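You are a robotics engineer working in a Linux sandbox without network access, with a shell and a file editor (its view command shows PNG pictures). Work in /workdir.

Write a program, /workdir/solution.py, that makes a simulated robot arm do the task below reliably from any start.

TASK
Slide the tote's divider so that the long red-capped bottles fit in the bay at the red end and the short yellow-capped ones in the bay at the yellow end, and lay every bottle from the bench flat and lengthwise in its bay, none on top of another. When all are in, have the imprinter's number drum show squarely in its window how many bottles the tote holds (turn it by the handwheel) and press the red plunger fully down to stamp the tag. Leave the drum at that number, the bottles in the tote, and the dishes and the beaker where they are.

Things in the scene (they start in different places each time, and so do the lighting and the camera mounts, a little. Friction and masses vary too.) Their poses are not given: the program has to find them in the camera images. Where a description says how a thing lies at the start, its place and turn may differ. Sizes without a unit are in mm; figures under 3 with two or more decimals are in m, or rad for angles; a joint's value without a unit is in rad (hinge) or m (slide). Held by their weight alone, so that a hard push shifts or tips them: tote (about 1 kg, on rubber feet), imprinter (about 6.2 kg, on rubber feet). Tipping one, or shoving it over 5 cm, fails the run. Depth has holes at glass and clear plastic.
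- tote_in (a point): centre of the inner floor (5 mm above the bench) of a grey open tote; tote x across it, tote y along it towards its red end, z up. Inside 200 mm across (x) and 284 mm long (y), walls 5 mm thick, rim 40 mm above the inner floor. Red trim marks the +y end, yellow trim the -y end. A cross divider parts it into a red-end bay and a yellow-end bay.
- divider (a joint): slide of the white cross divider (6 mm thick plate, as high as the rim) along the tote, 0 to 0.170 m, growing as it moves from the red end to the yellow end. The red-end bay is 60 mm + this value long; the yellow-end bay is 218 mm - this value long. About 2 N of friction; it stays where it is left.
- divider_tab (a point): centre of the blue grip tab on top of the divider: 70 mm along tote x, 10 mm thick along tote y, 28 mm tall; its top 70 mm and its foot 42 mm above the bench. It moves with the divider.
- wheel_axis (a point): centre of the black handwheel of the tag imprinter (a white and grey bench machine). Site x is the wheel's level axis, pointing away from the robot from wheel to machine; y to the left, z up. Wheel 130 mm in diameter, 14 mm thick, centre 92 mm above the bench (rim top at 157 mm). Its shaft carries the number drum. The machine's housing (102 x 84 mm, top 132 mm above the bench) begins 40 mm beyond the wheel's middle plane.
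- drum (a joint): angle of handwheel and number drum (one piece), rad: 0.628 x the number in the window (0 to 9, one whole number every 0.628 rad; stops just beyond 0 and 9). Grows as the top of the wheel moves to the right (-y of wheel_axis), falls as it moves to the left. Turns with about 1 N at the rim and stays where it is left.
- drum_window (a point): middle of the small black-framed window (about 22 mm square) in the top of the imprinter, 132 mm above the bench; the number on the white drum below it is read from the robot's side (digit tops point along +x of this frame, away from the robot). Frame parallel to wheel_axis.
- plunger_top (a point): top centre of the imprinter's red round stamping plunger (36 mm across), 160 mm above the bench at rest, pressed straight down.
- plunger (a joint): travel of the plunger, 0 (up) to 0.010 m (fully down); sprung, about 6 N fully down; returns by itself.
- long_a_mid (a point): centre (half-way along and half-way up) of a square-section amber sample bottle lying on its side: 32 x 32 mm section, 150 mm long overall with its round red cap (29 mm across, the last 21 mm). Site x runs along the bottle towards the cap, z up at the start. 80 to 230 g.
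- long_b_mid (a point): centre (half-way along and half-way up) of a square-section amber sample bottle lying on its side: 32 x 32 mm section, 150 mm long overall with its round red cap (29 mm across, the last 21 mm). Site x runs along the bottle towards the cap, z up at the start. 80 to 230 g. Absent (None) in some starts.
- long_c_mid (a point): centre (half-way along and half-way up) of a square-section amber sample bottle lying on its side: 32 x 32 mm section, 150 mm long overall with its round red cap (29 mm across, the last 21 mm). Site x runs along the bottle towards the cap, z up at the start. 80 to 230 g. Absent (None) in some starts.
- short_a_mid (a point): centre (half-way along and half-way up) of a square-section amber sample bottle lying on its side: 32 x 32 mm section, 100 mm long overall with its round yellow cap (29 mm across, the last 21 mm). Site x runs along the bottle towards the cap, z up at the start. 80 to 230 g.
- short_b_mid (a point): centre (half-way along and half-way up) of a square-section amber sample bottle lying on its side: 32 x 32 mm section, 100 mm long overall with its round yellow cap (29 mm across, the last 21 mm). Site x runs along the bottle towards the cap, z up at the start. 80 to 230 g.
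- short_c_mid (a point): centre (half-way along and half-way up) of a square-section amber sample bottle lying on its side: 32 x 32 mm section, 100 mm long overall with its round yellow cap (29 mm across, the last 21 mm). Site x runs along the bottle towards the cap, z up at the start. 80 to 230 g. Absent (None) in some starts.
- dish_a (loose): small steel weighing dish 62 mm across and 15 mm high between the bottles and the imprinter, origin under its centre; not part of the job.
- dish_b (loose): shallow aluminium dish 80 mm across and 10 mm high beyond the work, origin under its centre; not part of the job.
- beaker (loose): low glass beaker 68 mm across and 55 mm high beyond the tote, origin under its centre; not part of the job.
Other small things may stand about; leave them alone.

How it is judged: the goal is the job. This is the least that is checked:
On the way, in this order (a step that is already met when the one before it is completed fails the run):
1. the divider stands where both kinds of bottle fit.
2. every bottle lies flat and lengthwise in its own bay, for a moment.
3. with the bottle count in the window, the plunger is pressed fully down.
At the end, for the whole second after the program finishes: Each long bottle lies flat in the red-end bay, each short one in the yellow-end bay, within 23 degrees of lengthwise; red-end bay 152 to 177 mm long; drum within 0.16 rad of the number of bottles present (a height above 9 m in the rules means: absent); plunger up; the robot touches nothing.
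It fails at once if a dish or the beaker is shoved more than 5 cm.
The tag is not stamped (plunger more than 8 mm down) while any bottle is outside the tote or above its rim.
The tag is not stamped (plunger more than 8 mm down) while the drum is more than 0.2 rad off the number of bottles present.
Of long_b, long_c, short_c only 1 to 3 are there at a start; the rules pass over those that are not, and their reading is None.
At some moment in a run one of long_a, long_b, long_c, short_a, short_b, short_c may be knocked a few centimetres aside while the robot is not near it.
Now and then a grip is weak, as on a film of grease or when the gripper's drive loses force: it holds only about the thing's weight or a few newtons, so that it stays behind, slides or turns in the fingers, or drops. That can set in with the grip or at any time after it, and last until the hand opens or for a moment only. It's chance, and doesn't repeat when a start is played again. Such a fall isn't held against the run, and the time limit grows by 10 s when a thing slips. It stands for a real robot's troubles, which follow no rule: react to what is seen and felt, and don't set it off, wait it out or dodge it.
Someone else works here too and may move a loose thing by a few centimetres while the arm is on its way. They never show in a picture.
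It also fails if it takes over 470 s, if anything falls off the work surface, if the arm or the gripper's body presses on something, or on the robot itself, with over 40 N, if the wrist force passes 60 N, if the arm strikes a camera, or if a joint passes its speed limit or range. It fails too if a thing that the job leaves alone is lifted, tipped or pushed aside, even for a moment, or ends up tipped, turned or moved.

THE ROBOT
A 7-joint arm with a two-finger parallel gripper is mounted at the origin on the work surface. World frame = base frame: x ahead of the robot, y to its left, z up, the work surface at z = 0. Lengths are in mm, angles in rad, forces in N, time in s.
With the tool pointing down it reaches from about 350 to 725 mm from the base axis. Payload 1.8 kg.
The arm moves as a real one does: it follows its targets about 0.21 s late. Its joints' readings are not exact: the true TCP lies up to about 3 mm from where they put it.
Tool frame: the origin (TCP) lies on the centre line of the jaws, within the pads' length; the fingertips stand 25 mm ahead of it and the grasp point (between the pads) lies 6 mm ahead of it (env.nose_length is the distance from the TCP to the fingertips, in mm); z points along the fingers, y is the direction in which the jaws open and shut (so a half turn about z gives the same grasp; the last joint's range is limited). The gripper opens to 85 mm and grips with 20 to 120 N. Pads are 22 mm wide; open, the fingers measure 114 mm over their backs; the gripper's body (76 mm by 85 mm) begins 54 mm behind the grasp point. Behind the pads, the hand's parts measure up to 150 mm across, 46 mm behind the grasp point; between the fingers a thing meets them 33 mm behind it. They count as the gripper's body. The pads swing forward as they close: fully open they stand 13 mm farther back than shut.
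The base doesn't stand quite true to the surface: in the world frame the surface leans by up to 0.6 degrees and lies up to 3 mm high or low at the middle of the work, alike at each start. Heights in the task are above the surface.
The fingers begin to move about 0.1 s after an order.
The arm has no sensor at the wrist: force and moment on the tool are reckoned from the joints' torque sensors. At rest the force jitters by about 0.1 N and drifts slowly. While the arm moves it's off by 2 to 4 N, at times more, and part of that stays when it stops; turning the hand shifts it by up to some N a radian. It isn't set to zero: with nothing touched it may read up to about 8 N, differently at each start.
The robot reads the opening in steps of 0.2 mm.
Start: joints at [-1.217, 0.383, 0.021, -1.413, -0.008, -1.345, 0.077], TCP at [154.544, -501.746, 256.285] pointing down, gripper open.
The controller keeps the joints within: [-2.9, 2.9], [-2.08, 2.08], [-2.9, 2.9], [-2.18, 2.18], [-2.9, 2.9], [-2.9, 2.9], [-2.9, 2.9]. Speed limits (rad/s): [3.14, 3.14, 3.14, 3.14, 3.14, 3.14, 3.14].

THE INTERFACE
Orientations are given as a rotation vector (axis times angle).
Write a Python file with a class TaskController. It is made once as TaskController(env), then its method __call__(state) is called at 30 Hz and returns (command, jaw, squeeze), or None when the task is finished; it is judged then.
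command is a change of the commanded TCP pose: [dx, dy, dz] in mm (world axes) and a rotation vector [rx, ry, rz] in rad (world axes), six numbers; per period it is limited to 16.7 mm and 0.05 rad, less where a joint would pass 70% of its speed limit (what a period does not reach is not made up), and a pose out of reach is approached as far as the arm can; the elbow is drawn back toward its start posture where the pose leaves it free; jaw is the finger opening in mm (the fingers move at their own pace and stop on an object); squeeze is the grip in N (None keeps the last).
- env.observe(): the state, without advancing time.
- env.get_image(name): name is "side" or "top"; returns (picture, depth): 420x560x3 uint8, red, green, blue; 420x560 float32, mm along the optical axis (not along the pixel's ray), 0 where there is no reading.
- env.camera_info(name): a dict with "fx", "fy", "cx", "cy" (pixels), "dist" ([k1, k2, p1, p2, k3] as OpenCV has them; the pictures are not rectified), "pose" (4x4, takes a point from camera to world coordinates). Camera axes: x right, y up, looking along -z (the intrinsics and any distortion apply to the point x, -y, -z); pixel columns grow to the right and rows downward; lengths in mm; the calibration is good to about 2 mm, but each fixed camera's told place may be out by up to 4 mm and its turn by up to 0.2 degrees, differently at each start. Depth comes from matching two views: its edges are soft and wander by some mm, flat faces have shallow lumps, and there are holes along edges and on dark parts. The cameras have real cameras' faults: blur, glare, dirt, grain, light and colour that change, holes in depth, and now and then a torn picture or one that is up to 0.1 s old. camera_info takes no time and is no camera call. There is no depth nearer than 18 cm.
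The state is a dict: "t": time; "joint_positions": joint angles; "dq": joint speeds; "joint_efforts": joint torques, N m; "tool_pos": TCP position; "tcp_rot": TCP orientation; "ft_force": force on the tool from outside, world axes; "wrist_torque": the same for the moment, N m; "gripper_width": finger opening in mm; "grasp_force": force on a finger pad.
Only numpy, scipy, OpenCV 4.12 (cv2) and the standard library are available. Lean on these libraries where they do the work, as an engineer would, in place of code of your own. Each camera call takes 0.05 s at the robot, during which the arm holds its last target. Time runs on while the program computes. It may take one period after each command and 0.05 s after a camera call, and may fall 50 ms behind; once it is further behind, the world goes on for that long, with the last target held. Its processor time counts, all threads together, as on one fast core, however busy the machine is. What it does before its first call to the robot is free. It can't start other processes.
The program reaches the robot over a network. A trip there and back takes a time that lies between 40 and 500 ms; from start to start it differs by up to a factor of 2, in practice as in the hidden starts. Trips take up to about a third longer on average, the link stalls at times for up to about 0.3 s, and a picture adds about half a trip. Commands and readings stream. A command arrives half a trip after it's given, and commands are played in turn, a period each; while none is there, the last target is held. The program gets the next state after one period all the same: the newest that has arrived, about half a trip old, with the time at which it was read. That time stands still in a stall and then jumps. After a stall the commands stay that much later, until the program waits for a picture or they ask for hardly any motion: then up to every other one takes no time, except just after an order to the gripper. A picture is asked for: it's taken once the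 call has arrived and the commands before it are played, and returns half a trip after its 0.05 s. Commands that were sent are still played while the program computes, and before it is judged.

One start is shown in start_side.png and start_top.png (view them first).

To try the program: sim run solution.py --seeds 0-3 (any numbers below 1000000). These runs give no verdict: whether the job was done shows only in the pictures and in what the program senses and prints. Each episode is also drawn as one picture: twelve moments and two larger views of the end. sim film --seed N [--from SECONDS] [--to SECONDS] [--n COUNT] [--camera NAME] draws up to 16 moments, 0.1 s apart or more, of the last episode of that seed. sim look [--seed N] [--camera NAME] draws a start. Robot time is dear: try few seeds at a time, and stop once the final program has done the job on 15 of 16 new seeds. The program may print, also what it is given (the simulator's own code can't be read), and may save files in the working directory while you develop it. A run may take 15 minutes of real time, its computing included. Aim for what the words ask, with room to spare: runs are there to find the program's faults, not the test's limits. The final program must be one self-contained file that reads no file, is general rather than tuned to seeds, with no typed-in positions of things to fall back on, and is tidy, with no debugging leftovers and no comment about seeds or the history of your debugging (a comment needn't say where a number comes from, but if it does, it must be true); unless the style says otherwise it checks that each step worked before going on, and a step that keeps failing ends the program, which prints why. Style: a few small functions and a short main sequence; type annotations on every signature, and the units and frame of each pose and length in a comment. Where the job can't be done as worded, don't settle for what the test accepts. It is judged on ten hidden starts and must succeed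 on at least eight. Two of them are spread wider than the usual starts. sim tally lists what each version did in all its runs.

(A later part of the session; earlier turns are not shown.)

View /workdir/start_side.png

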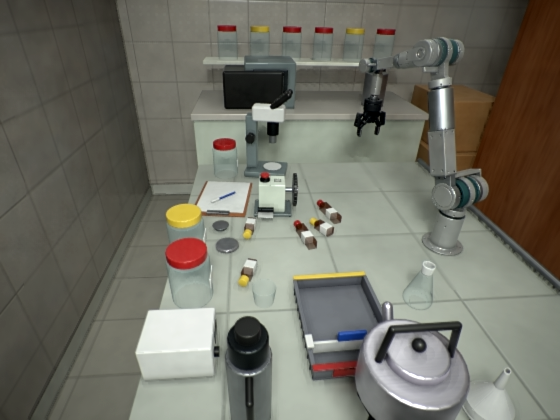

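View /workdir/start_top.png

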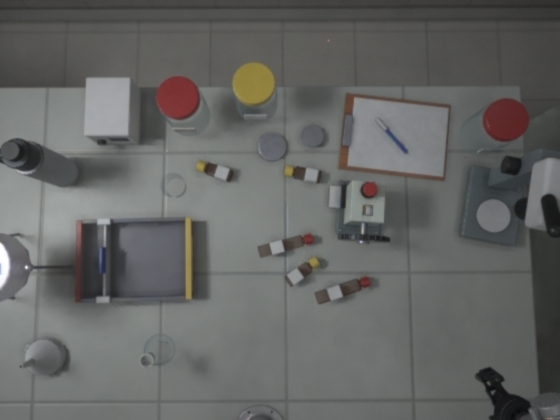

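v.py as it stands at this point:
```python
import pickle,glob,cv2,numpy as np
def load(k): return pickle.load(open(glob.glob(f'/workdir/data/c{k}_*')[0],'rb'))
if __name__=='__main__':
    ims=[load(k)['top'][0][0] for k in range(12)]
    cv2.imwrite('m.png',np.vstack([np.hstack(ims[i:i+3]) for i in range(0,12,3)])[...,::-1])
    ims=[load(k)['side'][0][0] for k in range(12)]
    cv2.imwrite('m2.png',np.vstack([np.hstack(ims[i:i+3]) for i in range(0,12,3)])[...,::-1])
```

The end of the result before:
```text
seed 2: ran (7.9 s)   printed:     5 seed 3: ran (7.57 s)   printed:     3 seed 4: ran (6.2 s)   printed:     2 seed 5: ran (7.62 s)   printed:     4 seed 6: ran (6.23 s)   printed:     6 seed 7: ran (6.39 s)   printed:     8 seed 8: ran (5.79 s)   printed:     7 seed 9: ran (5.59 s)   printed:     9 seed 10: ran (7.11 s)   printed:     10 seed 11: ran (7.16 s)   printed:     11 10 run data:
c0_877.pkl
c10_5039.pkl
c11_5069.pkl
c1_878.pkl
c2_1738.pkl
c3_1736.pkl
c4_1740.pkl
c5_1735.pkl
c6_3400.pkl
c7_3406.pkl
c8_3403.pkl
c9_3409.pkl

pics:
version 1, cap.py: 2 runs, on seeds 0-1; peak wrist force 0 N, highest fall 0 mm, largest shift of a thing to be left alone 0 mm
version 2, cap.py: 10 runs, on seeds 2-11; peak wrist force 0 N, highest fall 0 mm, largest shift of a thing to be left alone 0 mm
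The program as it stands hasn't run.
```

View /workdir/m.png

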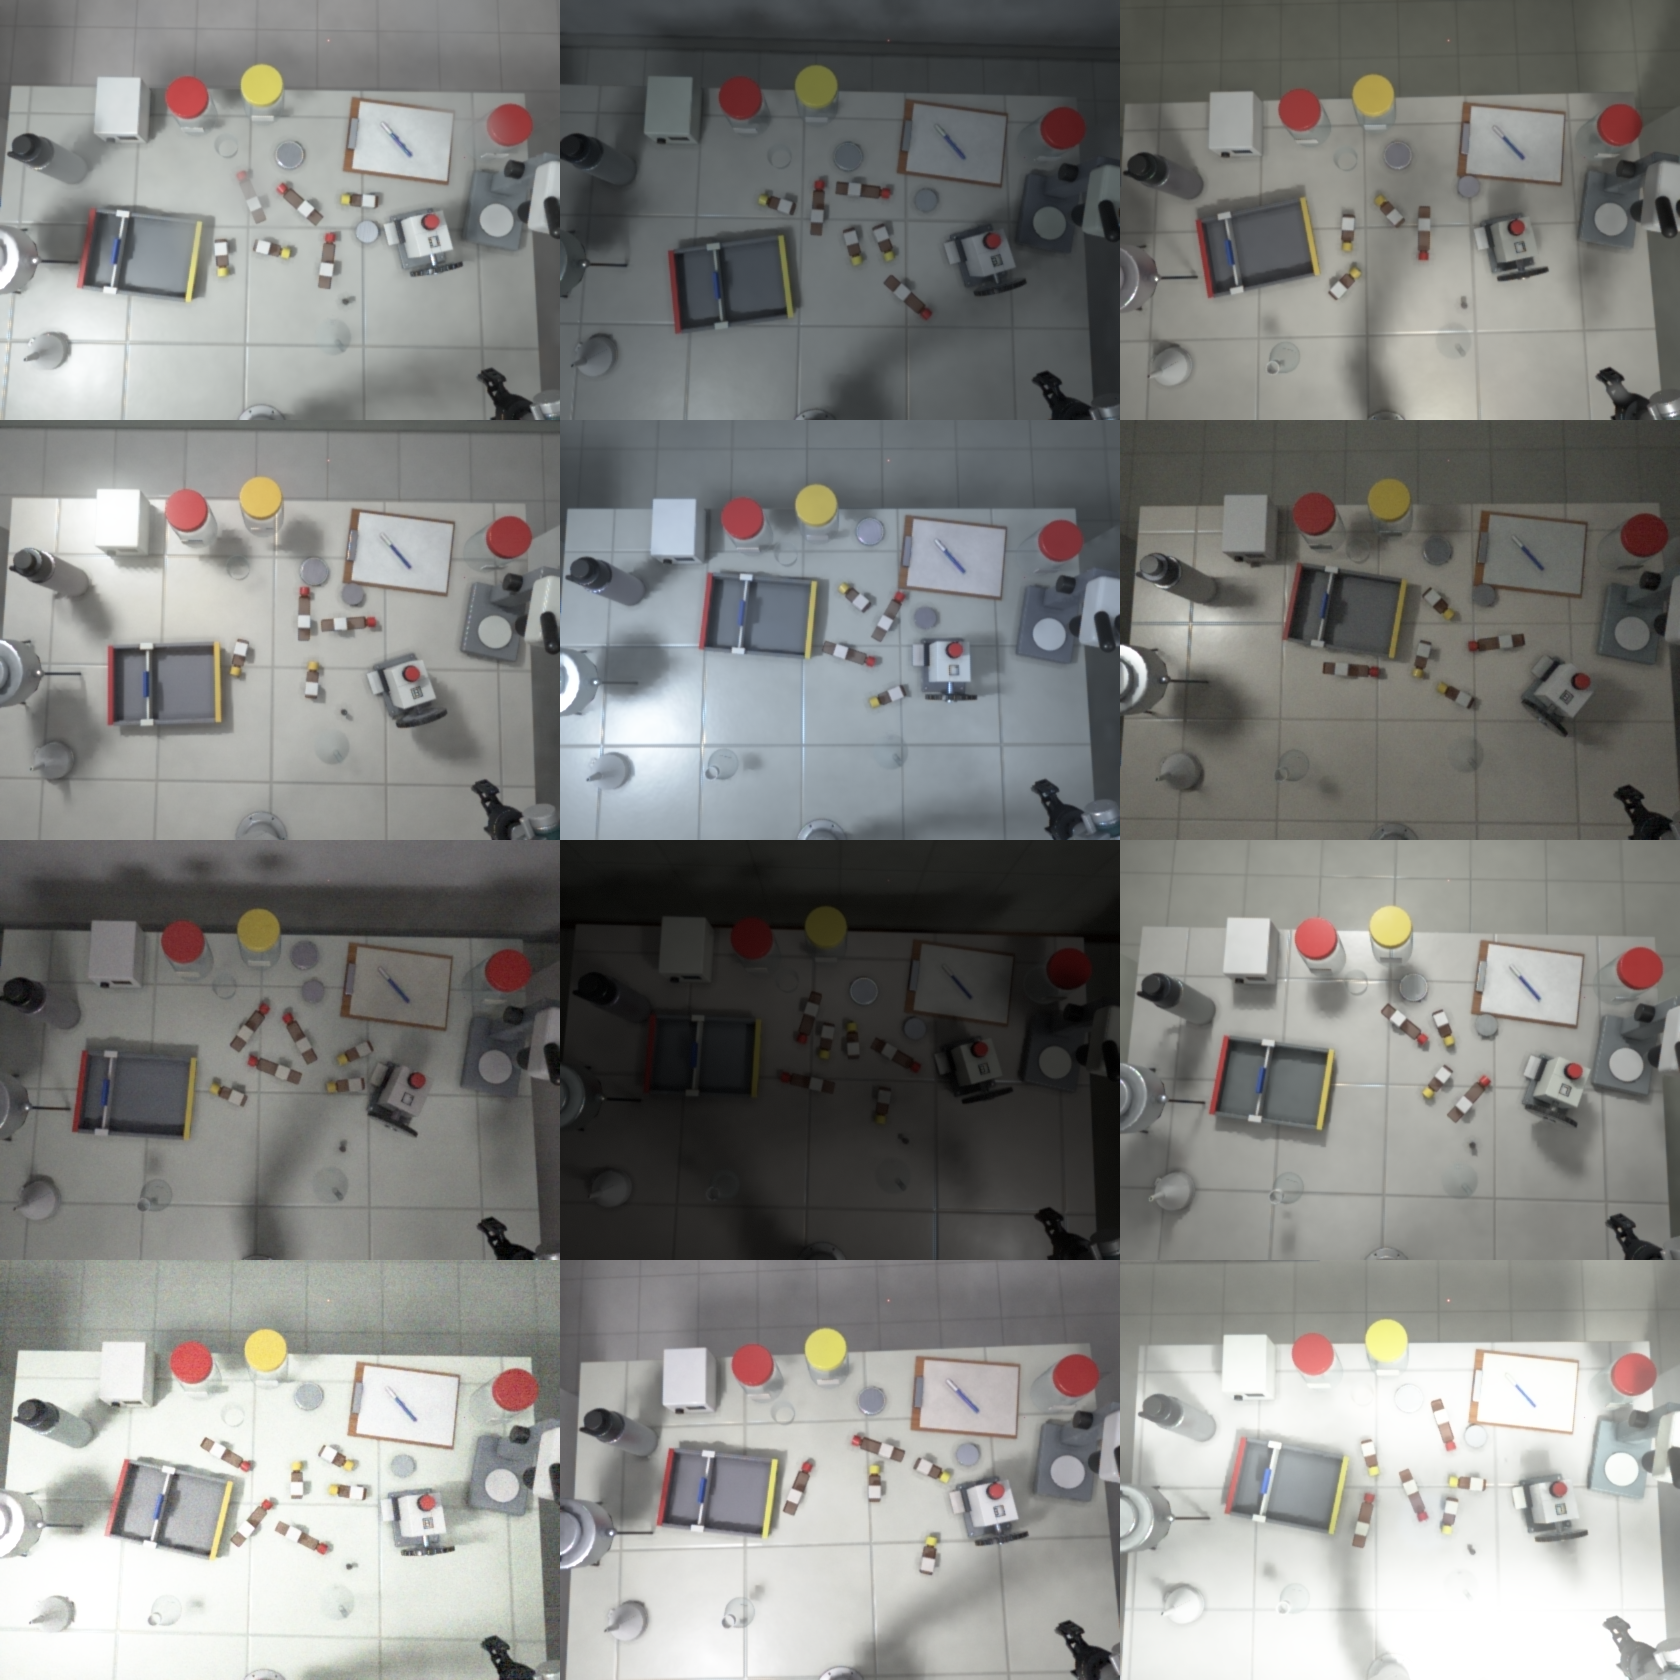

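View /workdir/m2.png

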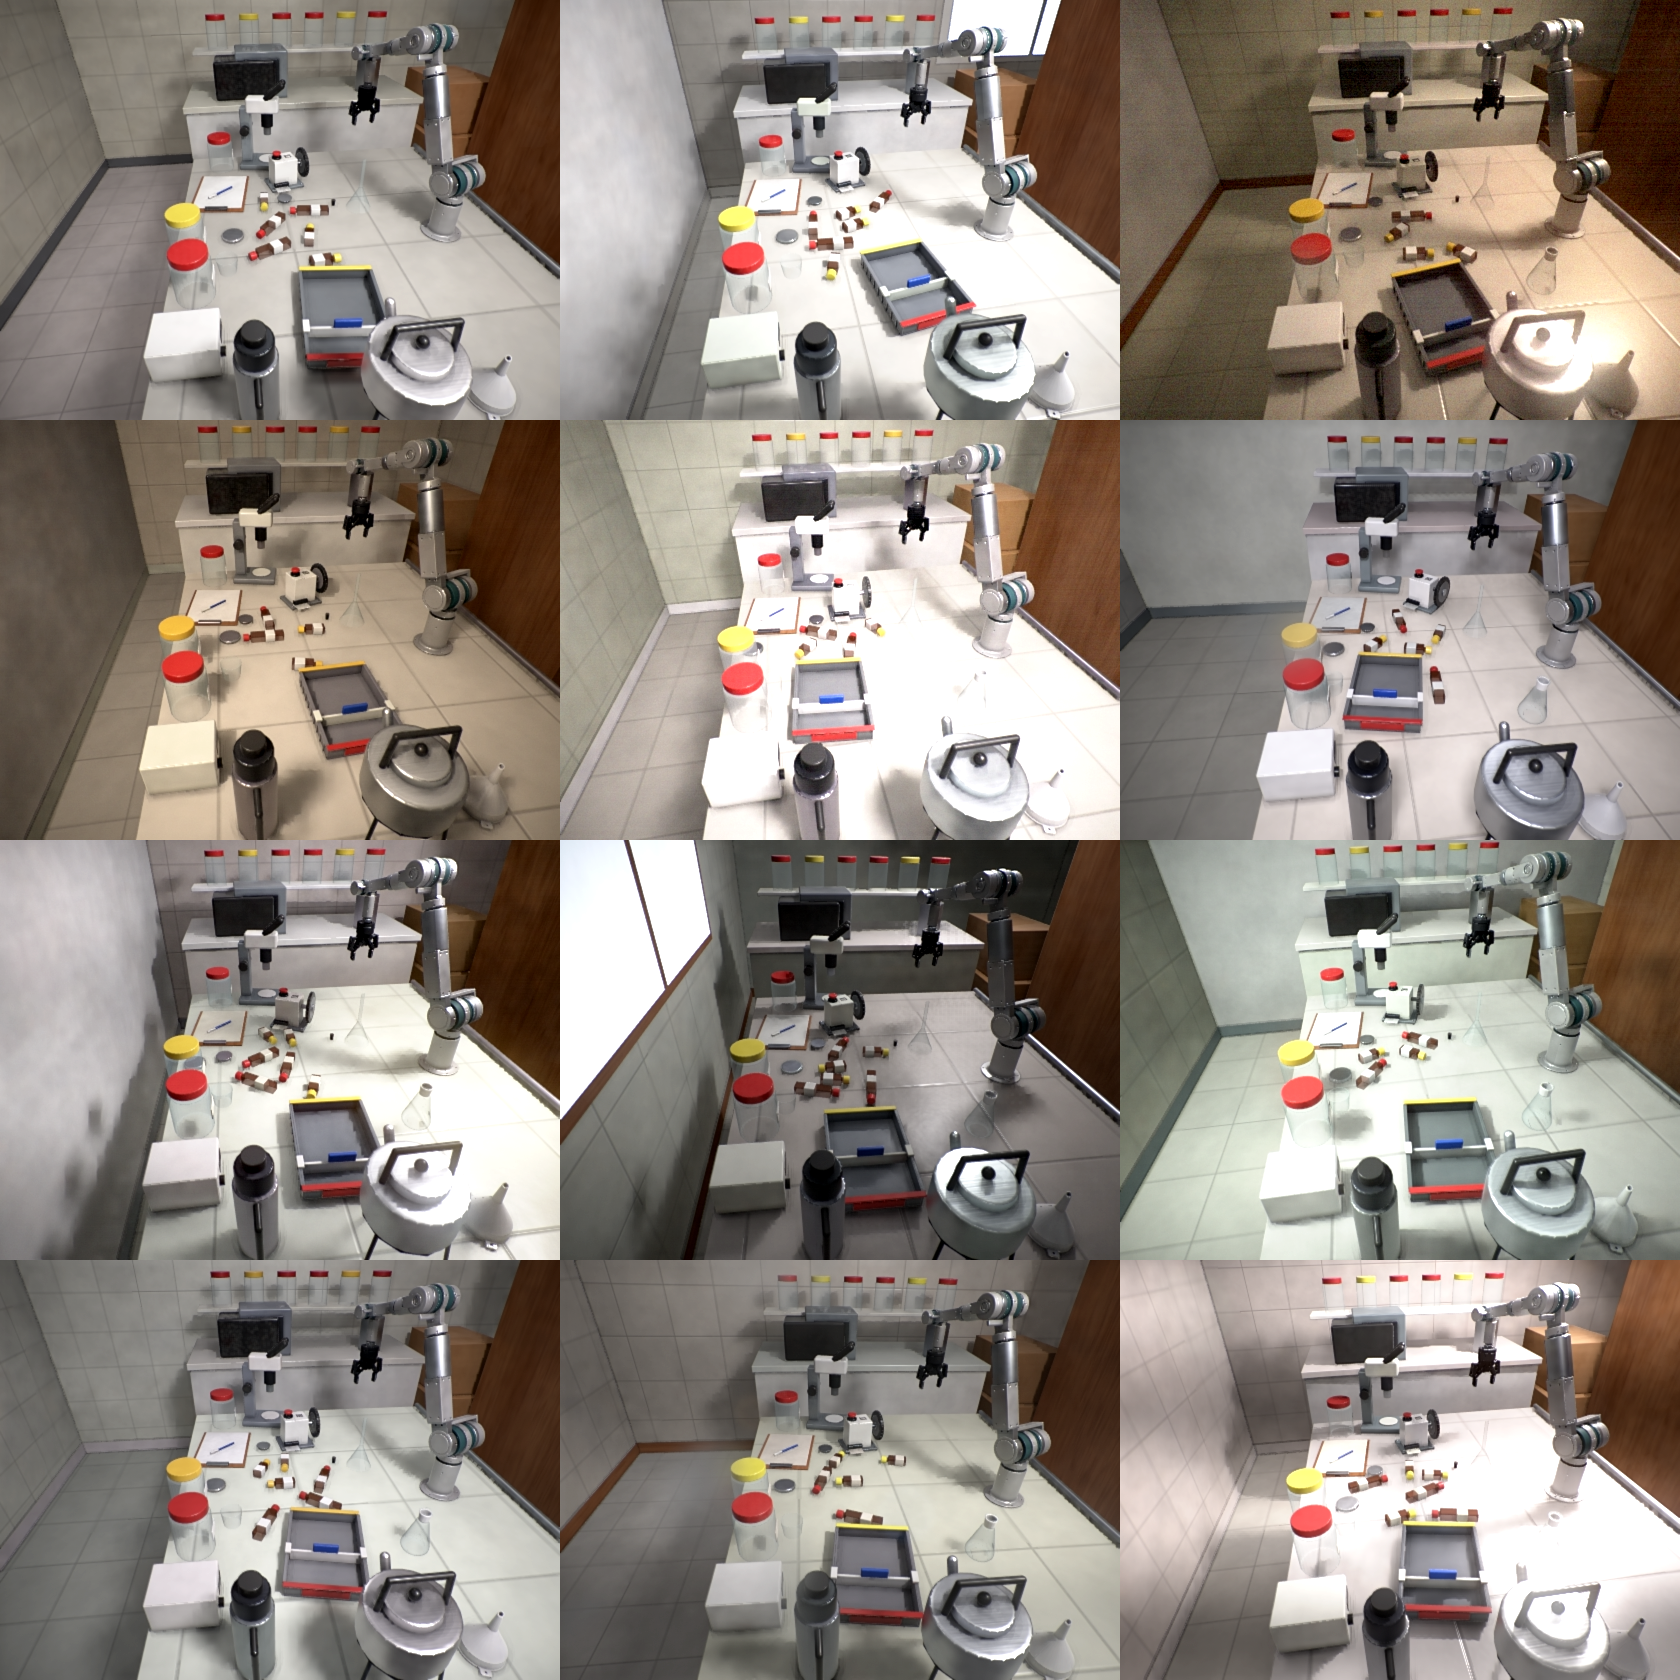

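```bash
cd /workdir; cat > v2.py <<'E'
from v import *
def cloud(d,info):
    v,u=np.mgrid[:420,:560]
    n=cv2.undistortPoints(np.stack([u,v],-1).reshape(-1,1,2).astype(np.float32),np.array([[info['fx'],0,info['cx']],[0,info['fy'],info['cy']],[0,0,1]]),info['dist']).reshape(420,560,2)
    P=np.stack([n[...,0]*d,-n[...,1]*d,-d],-1)
    return P@info['pose'][:3,:3].T+info['pose'][:3,3]
if __name__=='__main__':
  out=[]
  for k in (0,7,11):
    D=load(k); im,d=D['top'][0]
    ds=np.array([x[1] for x in D['top']]);
    z=cloud(d,D['info']['top'])[...,2]
    c=cv2.applyColorMap(np.clip((z+15)*3,0,255).astype(np.uint8),cv2.COLORMAP_TURBO); c[d==0]=0
    m=np.mean([x[0] for x in D['top']],0); m=np.clip(m*200/np.percentile(m[100:350,50:480],90),0,255).astype(np.uint8)
    out.append(np.hstack([cv2.resize(a[120:340,60:480],None,fx=2.3,fy=2.3,interpolation=cv2.INTER_NEAREST) for a in(m[...,::-1],c)]))
    print(np.median(ds.std(0)[300:380,150:400]), z[330:380,150:250].std(), z[330:380,150:250].mean(),[np.mean(x[0]) for x in D['top']])
  cv2.imwrite('m.png',np.vstack(out))
  out=[]
  for k,(u,v) in enumerate([(432,240),(437,260),(400,247),(416,272),(393,250),(450,278),(408,258),(426,228),(448,250),(428,262),(441,258),(442,250)]):
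    D=load(k)
    m=np.mean([x[0] for x in D['top']],0)[v-42:v+42,u-50:u+40]; m=np.clip(m*230/np.percentile(m,99),0,255).astype(np.uint8)
    out.append(cv2.resize(m,None,fx=5,fy=5,interpolation=cv2.INTER_CUBIC))
  cv2.imwrite('m2.png',np.vstack([np.hstack(out[i:i+4]) for i in range(0,12,4)])[...,::-1])
E
python3 v2.py
```

View /workdir/m.png

View /workdir/m2.png

```text
2.3008742 78.90906976234386 7.993246704077841 [np.float64(155.47788832199547), np.float64(155.4752097505669), np.float64(155.47629535147394), np.float64(155.47638321995464)]
2.4297423 519.60732278745 247.26269157805052 [np.float64(33.66638463718821), np.float64(33.66656179138322), np.float64(33.59405470521542), np.float64(33.65329081632653)]
3.2974348 594.3888651632002 369.0061075570375 [np.float64(203.19205498866214), np.float64(204.48059382086169), np.float64(203.95149801587303), np.float64(203.1636621315193)]
```

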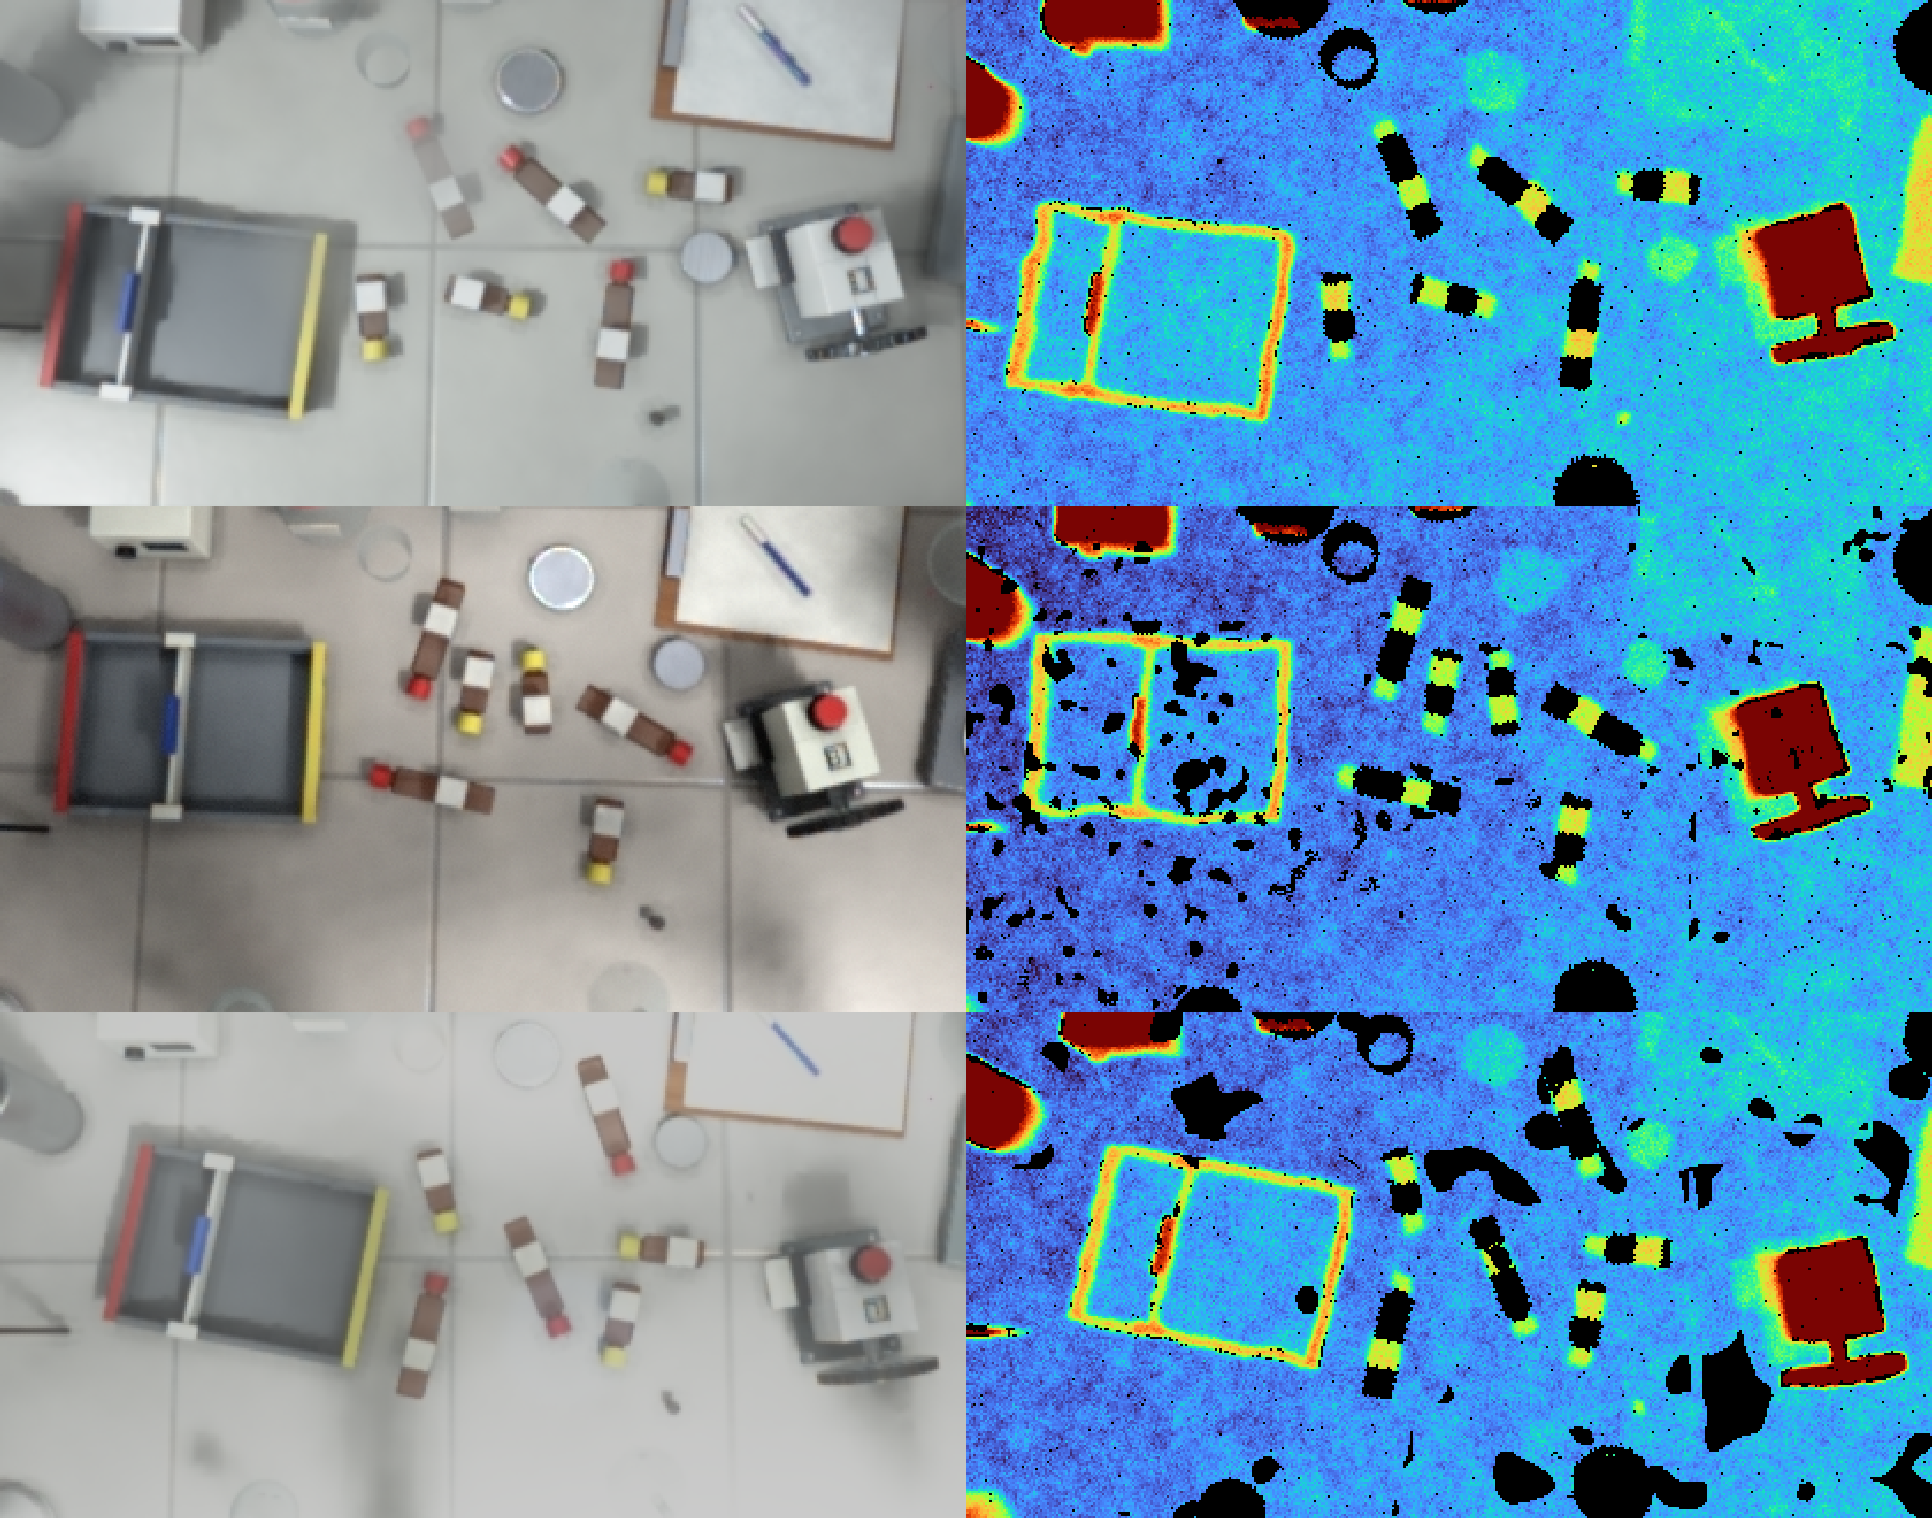

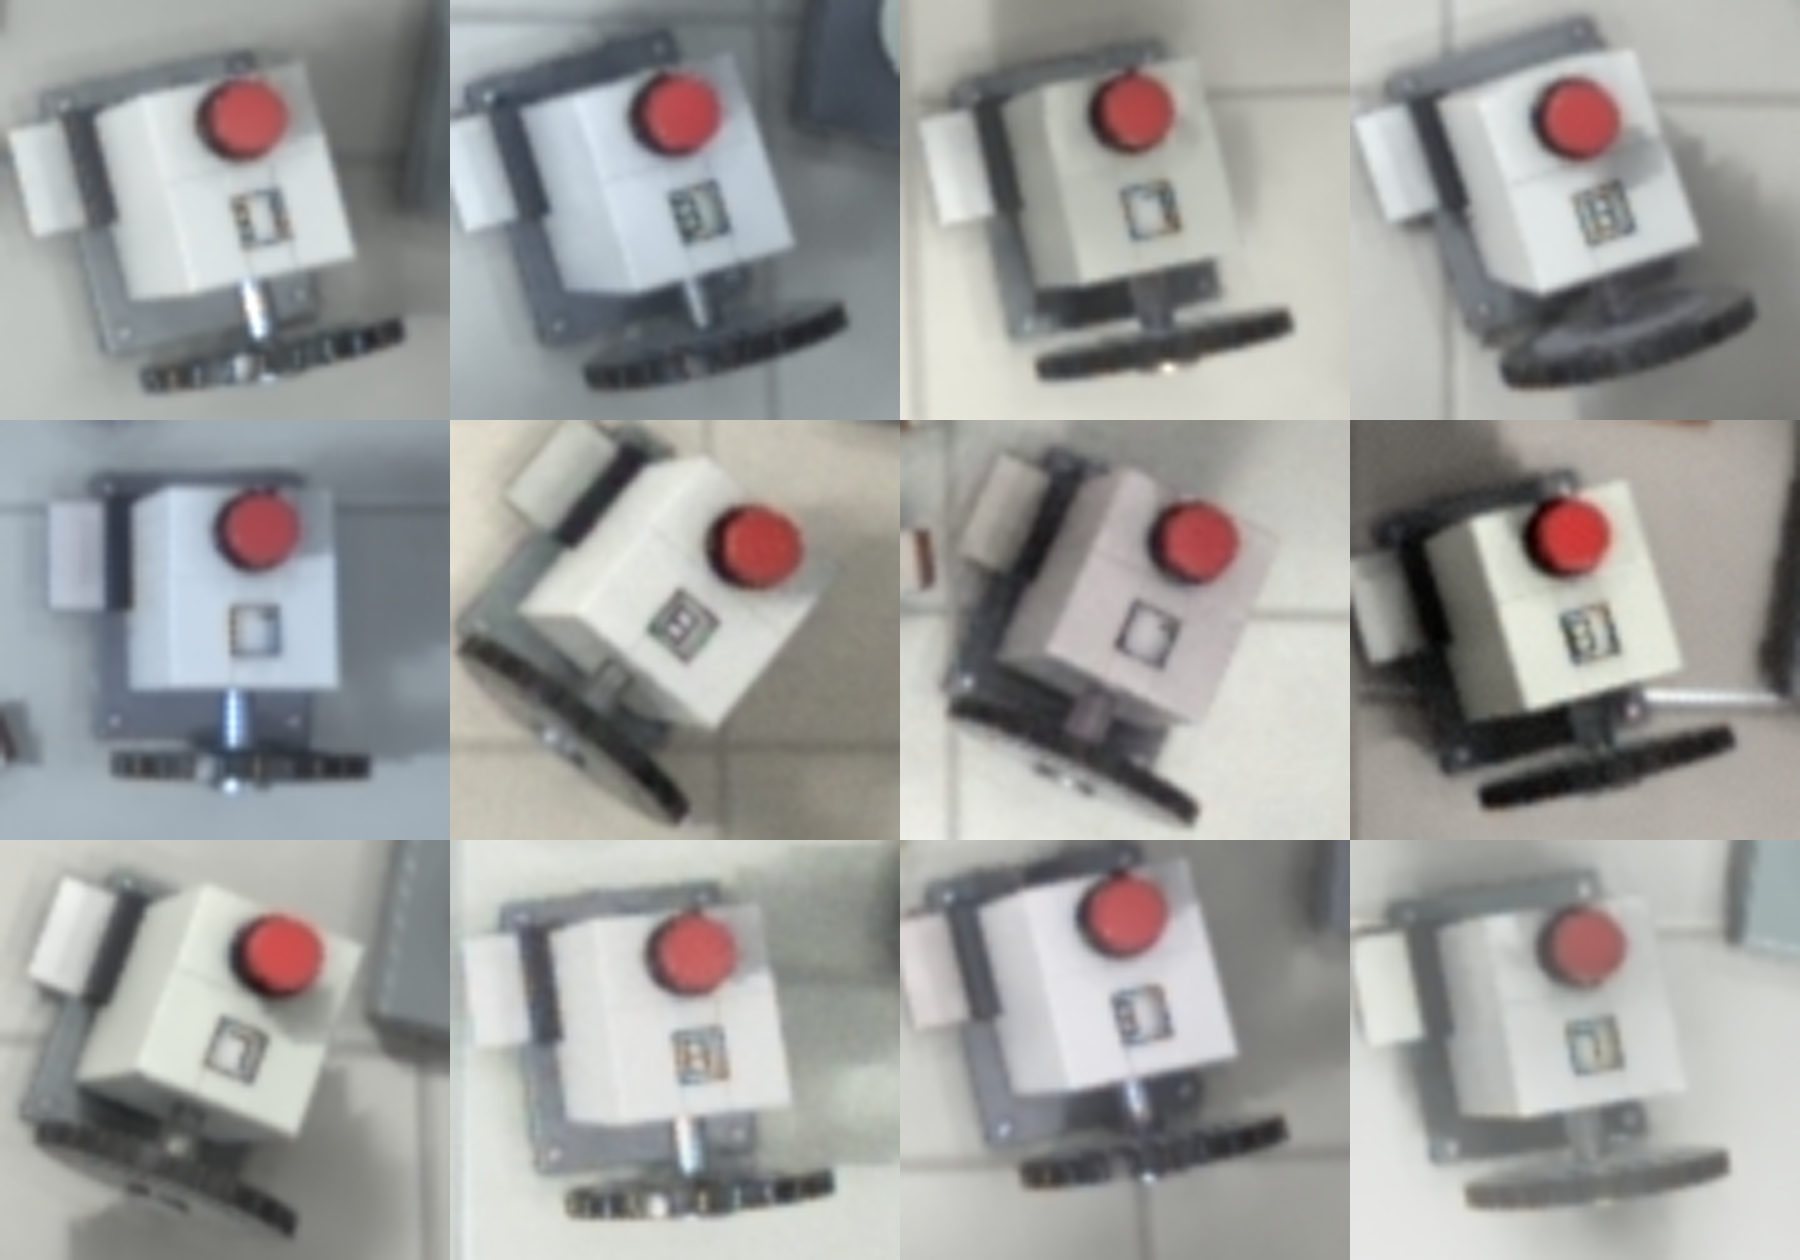

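```bash
cd /workdir; sim look --seed 5 --camera foo; sim look --seed 5; sim look --seed 5 --camera top; ls -la pics . ; python3 -c "
import cv2,glob
for f in glob.glob('pics/*'): print(f,cv2.imread(f).shape)"
```

```text
picture: /workdir/pics/look_2.png
picture: /workdir/pics/look_3.png
.:
total 5552
drwxr-xr-x  4 agent agent    4096 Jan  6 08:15 .
drwxr-xr-x 23 root  root     4096 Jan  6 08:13 ..
-rw-r--r--  1 agent agent     512 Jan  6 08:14 cap.py
drwxr-xr-x  2 agent agent    4096 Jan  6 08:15 data
-rw-r--r--  1 agent agent 3286533 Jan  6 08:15 m.png
-rw-r--r--  1 agent agent 1893121 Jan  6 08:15 m2.png
drwxr-xr-x  2 agent agent    4096 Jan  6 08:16 pics
-rw-r--r--  1 agent agent  261519 Jan  1  1970 start_side.png
-rw-r--r--  1 agent agent  206081 Jan  1  1970 start_top.png
-rw-r--r--  1 agent agent     430 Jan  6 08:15 v.py
-rw-r--r--  1 agent agent    1506 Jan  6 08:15 v2.py

pics:
total 508
drwxr-xr-x 2 agent agent   4096 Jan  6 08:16 .
drwxr-xr-x 4 agent agent   4096 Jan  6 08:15 ..
-rw-r--r-- 1 agent agent 297784 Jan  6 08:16 look_2.png
-rw-r--r-- 1 agent agent 209030 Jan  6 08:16 look_3.png
pics/look_3.png (420, 560, 3)
pics/look_2.png (420, 560, 3)
refused: cameras: side, top
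```

```bash
cd /workdir; cat > v3.py <<'E'
from v2 import *
out=[]
W=[(262,218),(700,210),(1147,210),(1603,213),(255,632),(682,626),(1146,635),(1590,632),(236,1050),(700,1055),(1141,1013),(1595,1045)]
for k,(u,v) in enumerate([(432,240),(437,260),(400,247),(416,272),(393,250),(450,278),(408,258),(426,228),(448,250),(428,262),(441,258),(442,250)]):
    D=load(k)
    uu=u-50+(W[k][0]%450)//5; vv=v-42+(W[k][1]%420)//5
    m=np.mean([x[0] for x in D['top']],0)[vv-9:vv+10,uu-9:uu+10]; m=m@[.3,.59,.11]; m=np.clip((m-m.min())*255/np.ptp(m),0,255).astype(np.uint8)
    out.append(np.hstack([cv2.resize(m,None,fx=12,fy=12,interpolation=i) for i in (cv2.INTER_NEAREST,cv2.INTER_LANCZOS4)]))
    for cam in ('top','side'):
        d=D[cam][0][1];P=cloud(d,D['info'][cam]); m=(d>0)&(P[...,0]>250)&(P[...,0]<750)&(abs(P[...,1])<500)&(abs(P[...,2])<20)
        Q=P[m]; A=np.c_[Q[:,0]-500,Q[:,1],np.ones(len(Q))]; w=np.ones(len(Q),bool)
        for i in range(8):
            c=np.linalg.lstsq(A[w],Q[w,2],rcond=None)[0]; r=Q[:,2]-A@c; w=abs(r)<2*r[w].std()+.5
        print(k,cam,np.round(c*[1000,1000,1],1),round(r[w].std(),1),end='   ')
    print()
cv2.imwrite('m2.png',np.vstack([np.hstack(out[i:i+3]) for i in range(0,12,3)]))
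E
python3 v3.py
```

View /workdir/m2.png

```text
0 top [-5.1 -8.1  3.5] 3.3   0 side [-11.8  -5.6  -1.8] 3.0   
1 top [-5.1 -4.9  5.1] 3.2   1 side [-10.5  -9.3   1. ] 2.6   
2 top [-2.3 -6.6 -1.9] 3.3   2 side [-2.8 -4.   1.2] 3.0   
3 top [ -7.3 -11.3   4.5] 3.3   3 side [ -6.6 -10.7   1.7] 2.4   
4 top [ 0.6 -8.4  0.4] 3.3   4 side [ 7.1 -9.2  1.9] 2.6   
5 top [ 1.3 -7.6  7. ] 3.1   5 side [ 4.5 -9.8  1.2] 2.4   
6 top [-1.2 -9.7  2.9] 3.1   6 side [-5.6 -5.3  7.8] 2.9   
7 top [-0.1 -9.4 -0.3] 3.3   7 side [ 0.7 -5.9  5.1] 3.1   
8 top [-0.6 -8.6  2.3] 3.2   8 side [-4.8 -6.6  7.1] 2.8   
9 top [-0.8 -9.4  7.3] 3.2   9 side [-4.4 -5.6 -5.8] 2.8   
10 top [-4.2 -4.5 -4.3] 3.2   10 side [-1.6 -3.   5.2] 2.9   
11 top [-3.  -7.5  1.5] 3.4   11 side [-1.3 -5.8  4.2] 3.1
```

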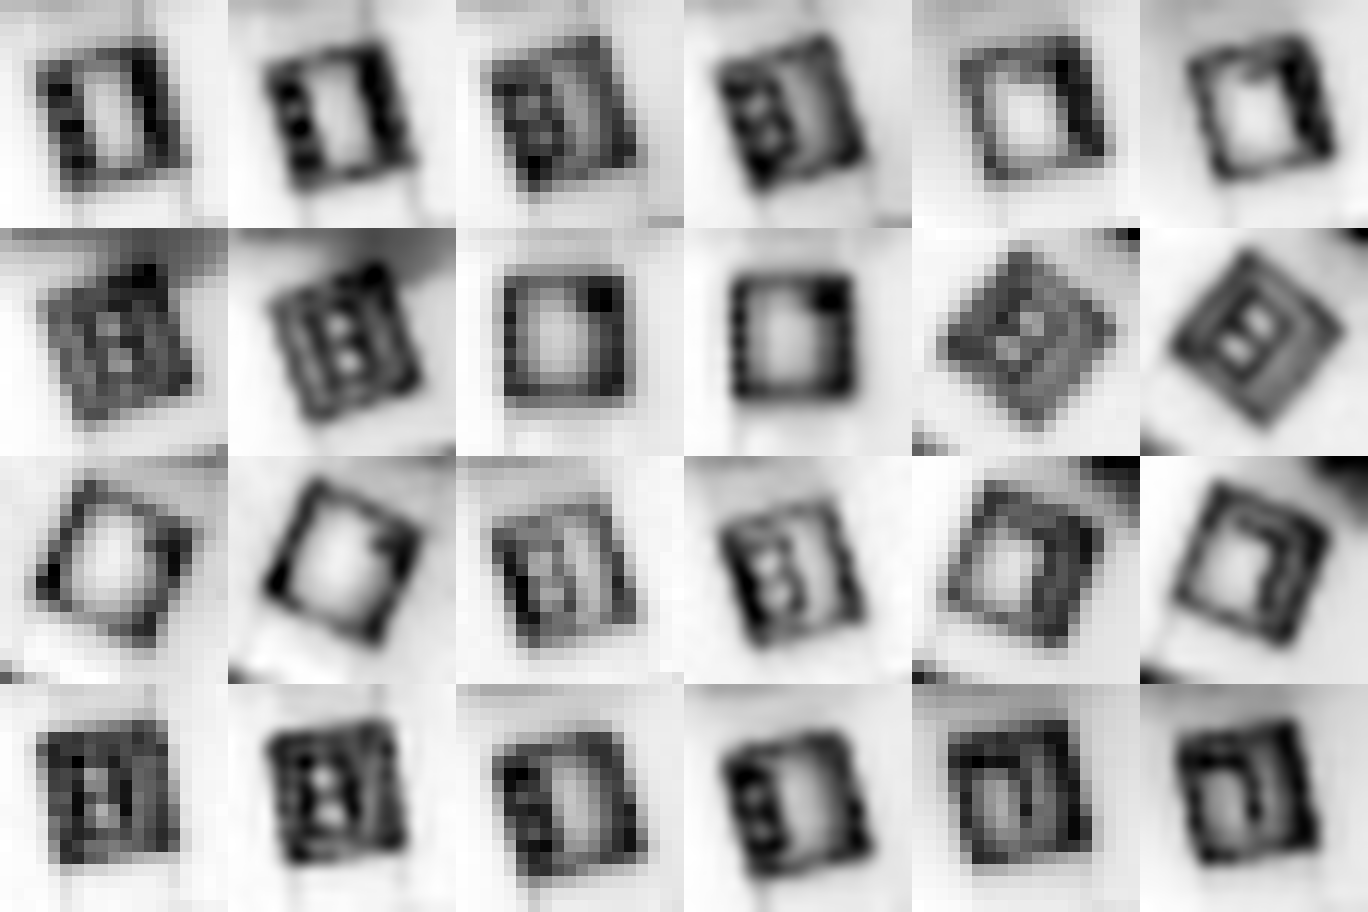

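```bash
cd /workdir; cat > v4.py <<'E'
from v2 import *
out=[]
for k in (0,3,5,7,9,11):
    D=load(k)
    rgb=np.median([x[0] for x in D['top']],0).astype(np.float32)
    ds=np.array([x[1] for x in D['top']]); n=(ds>0).sum(0); d=ds.sum(0)/np.maximum(n,1)
    z=cloud(d,D['info']['top'])[...,2]
    rgb/=np.median(rgb[130:340,80:450].reshape(-1,3),0)
    rgb/=cv2.GaussianBlur(rgb.mean(2),(0,0),30)[...,None]
    R,G,B=rgb.transpose(2,0,1)
    f=np.dstack([(B-np.maximum(R,G))*2,(G-B-.5*abs(R-G))*2,(R-2*G+B)*1.5])
    c=cv2.applyColorMap(np.clip((z+15)*3,0,255).astype(np.uint8),cv2.COLORMAP_TURBO); c=(c*(n/4)[...,None]).astype(np.uint8)
    out.append(np.hstack([cv2.resize(a[130:340,60:480],None,fx=1.5,fy=1.5,interpolation=cv2.INTER_NEAREST) for a in(np.clip(rgb[...,::-1]*170,0,255).astype(np.uint8),np.clip(f*255,0,255).astype(np.uint8),c)]))
cv2.imwrite('m.png',np.vstack(out))
E
python3 v4.py
```

View /workdir/m.png

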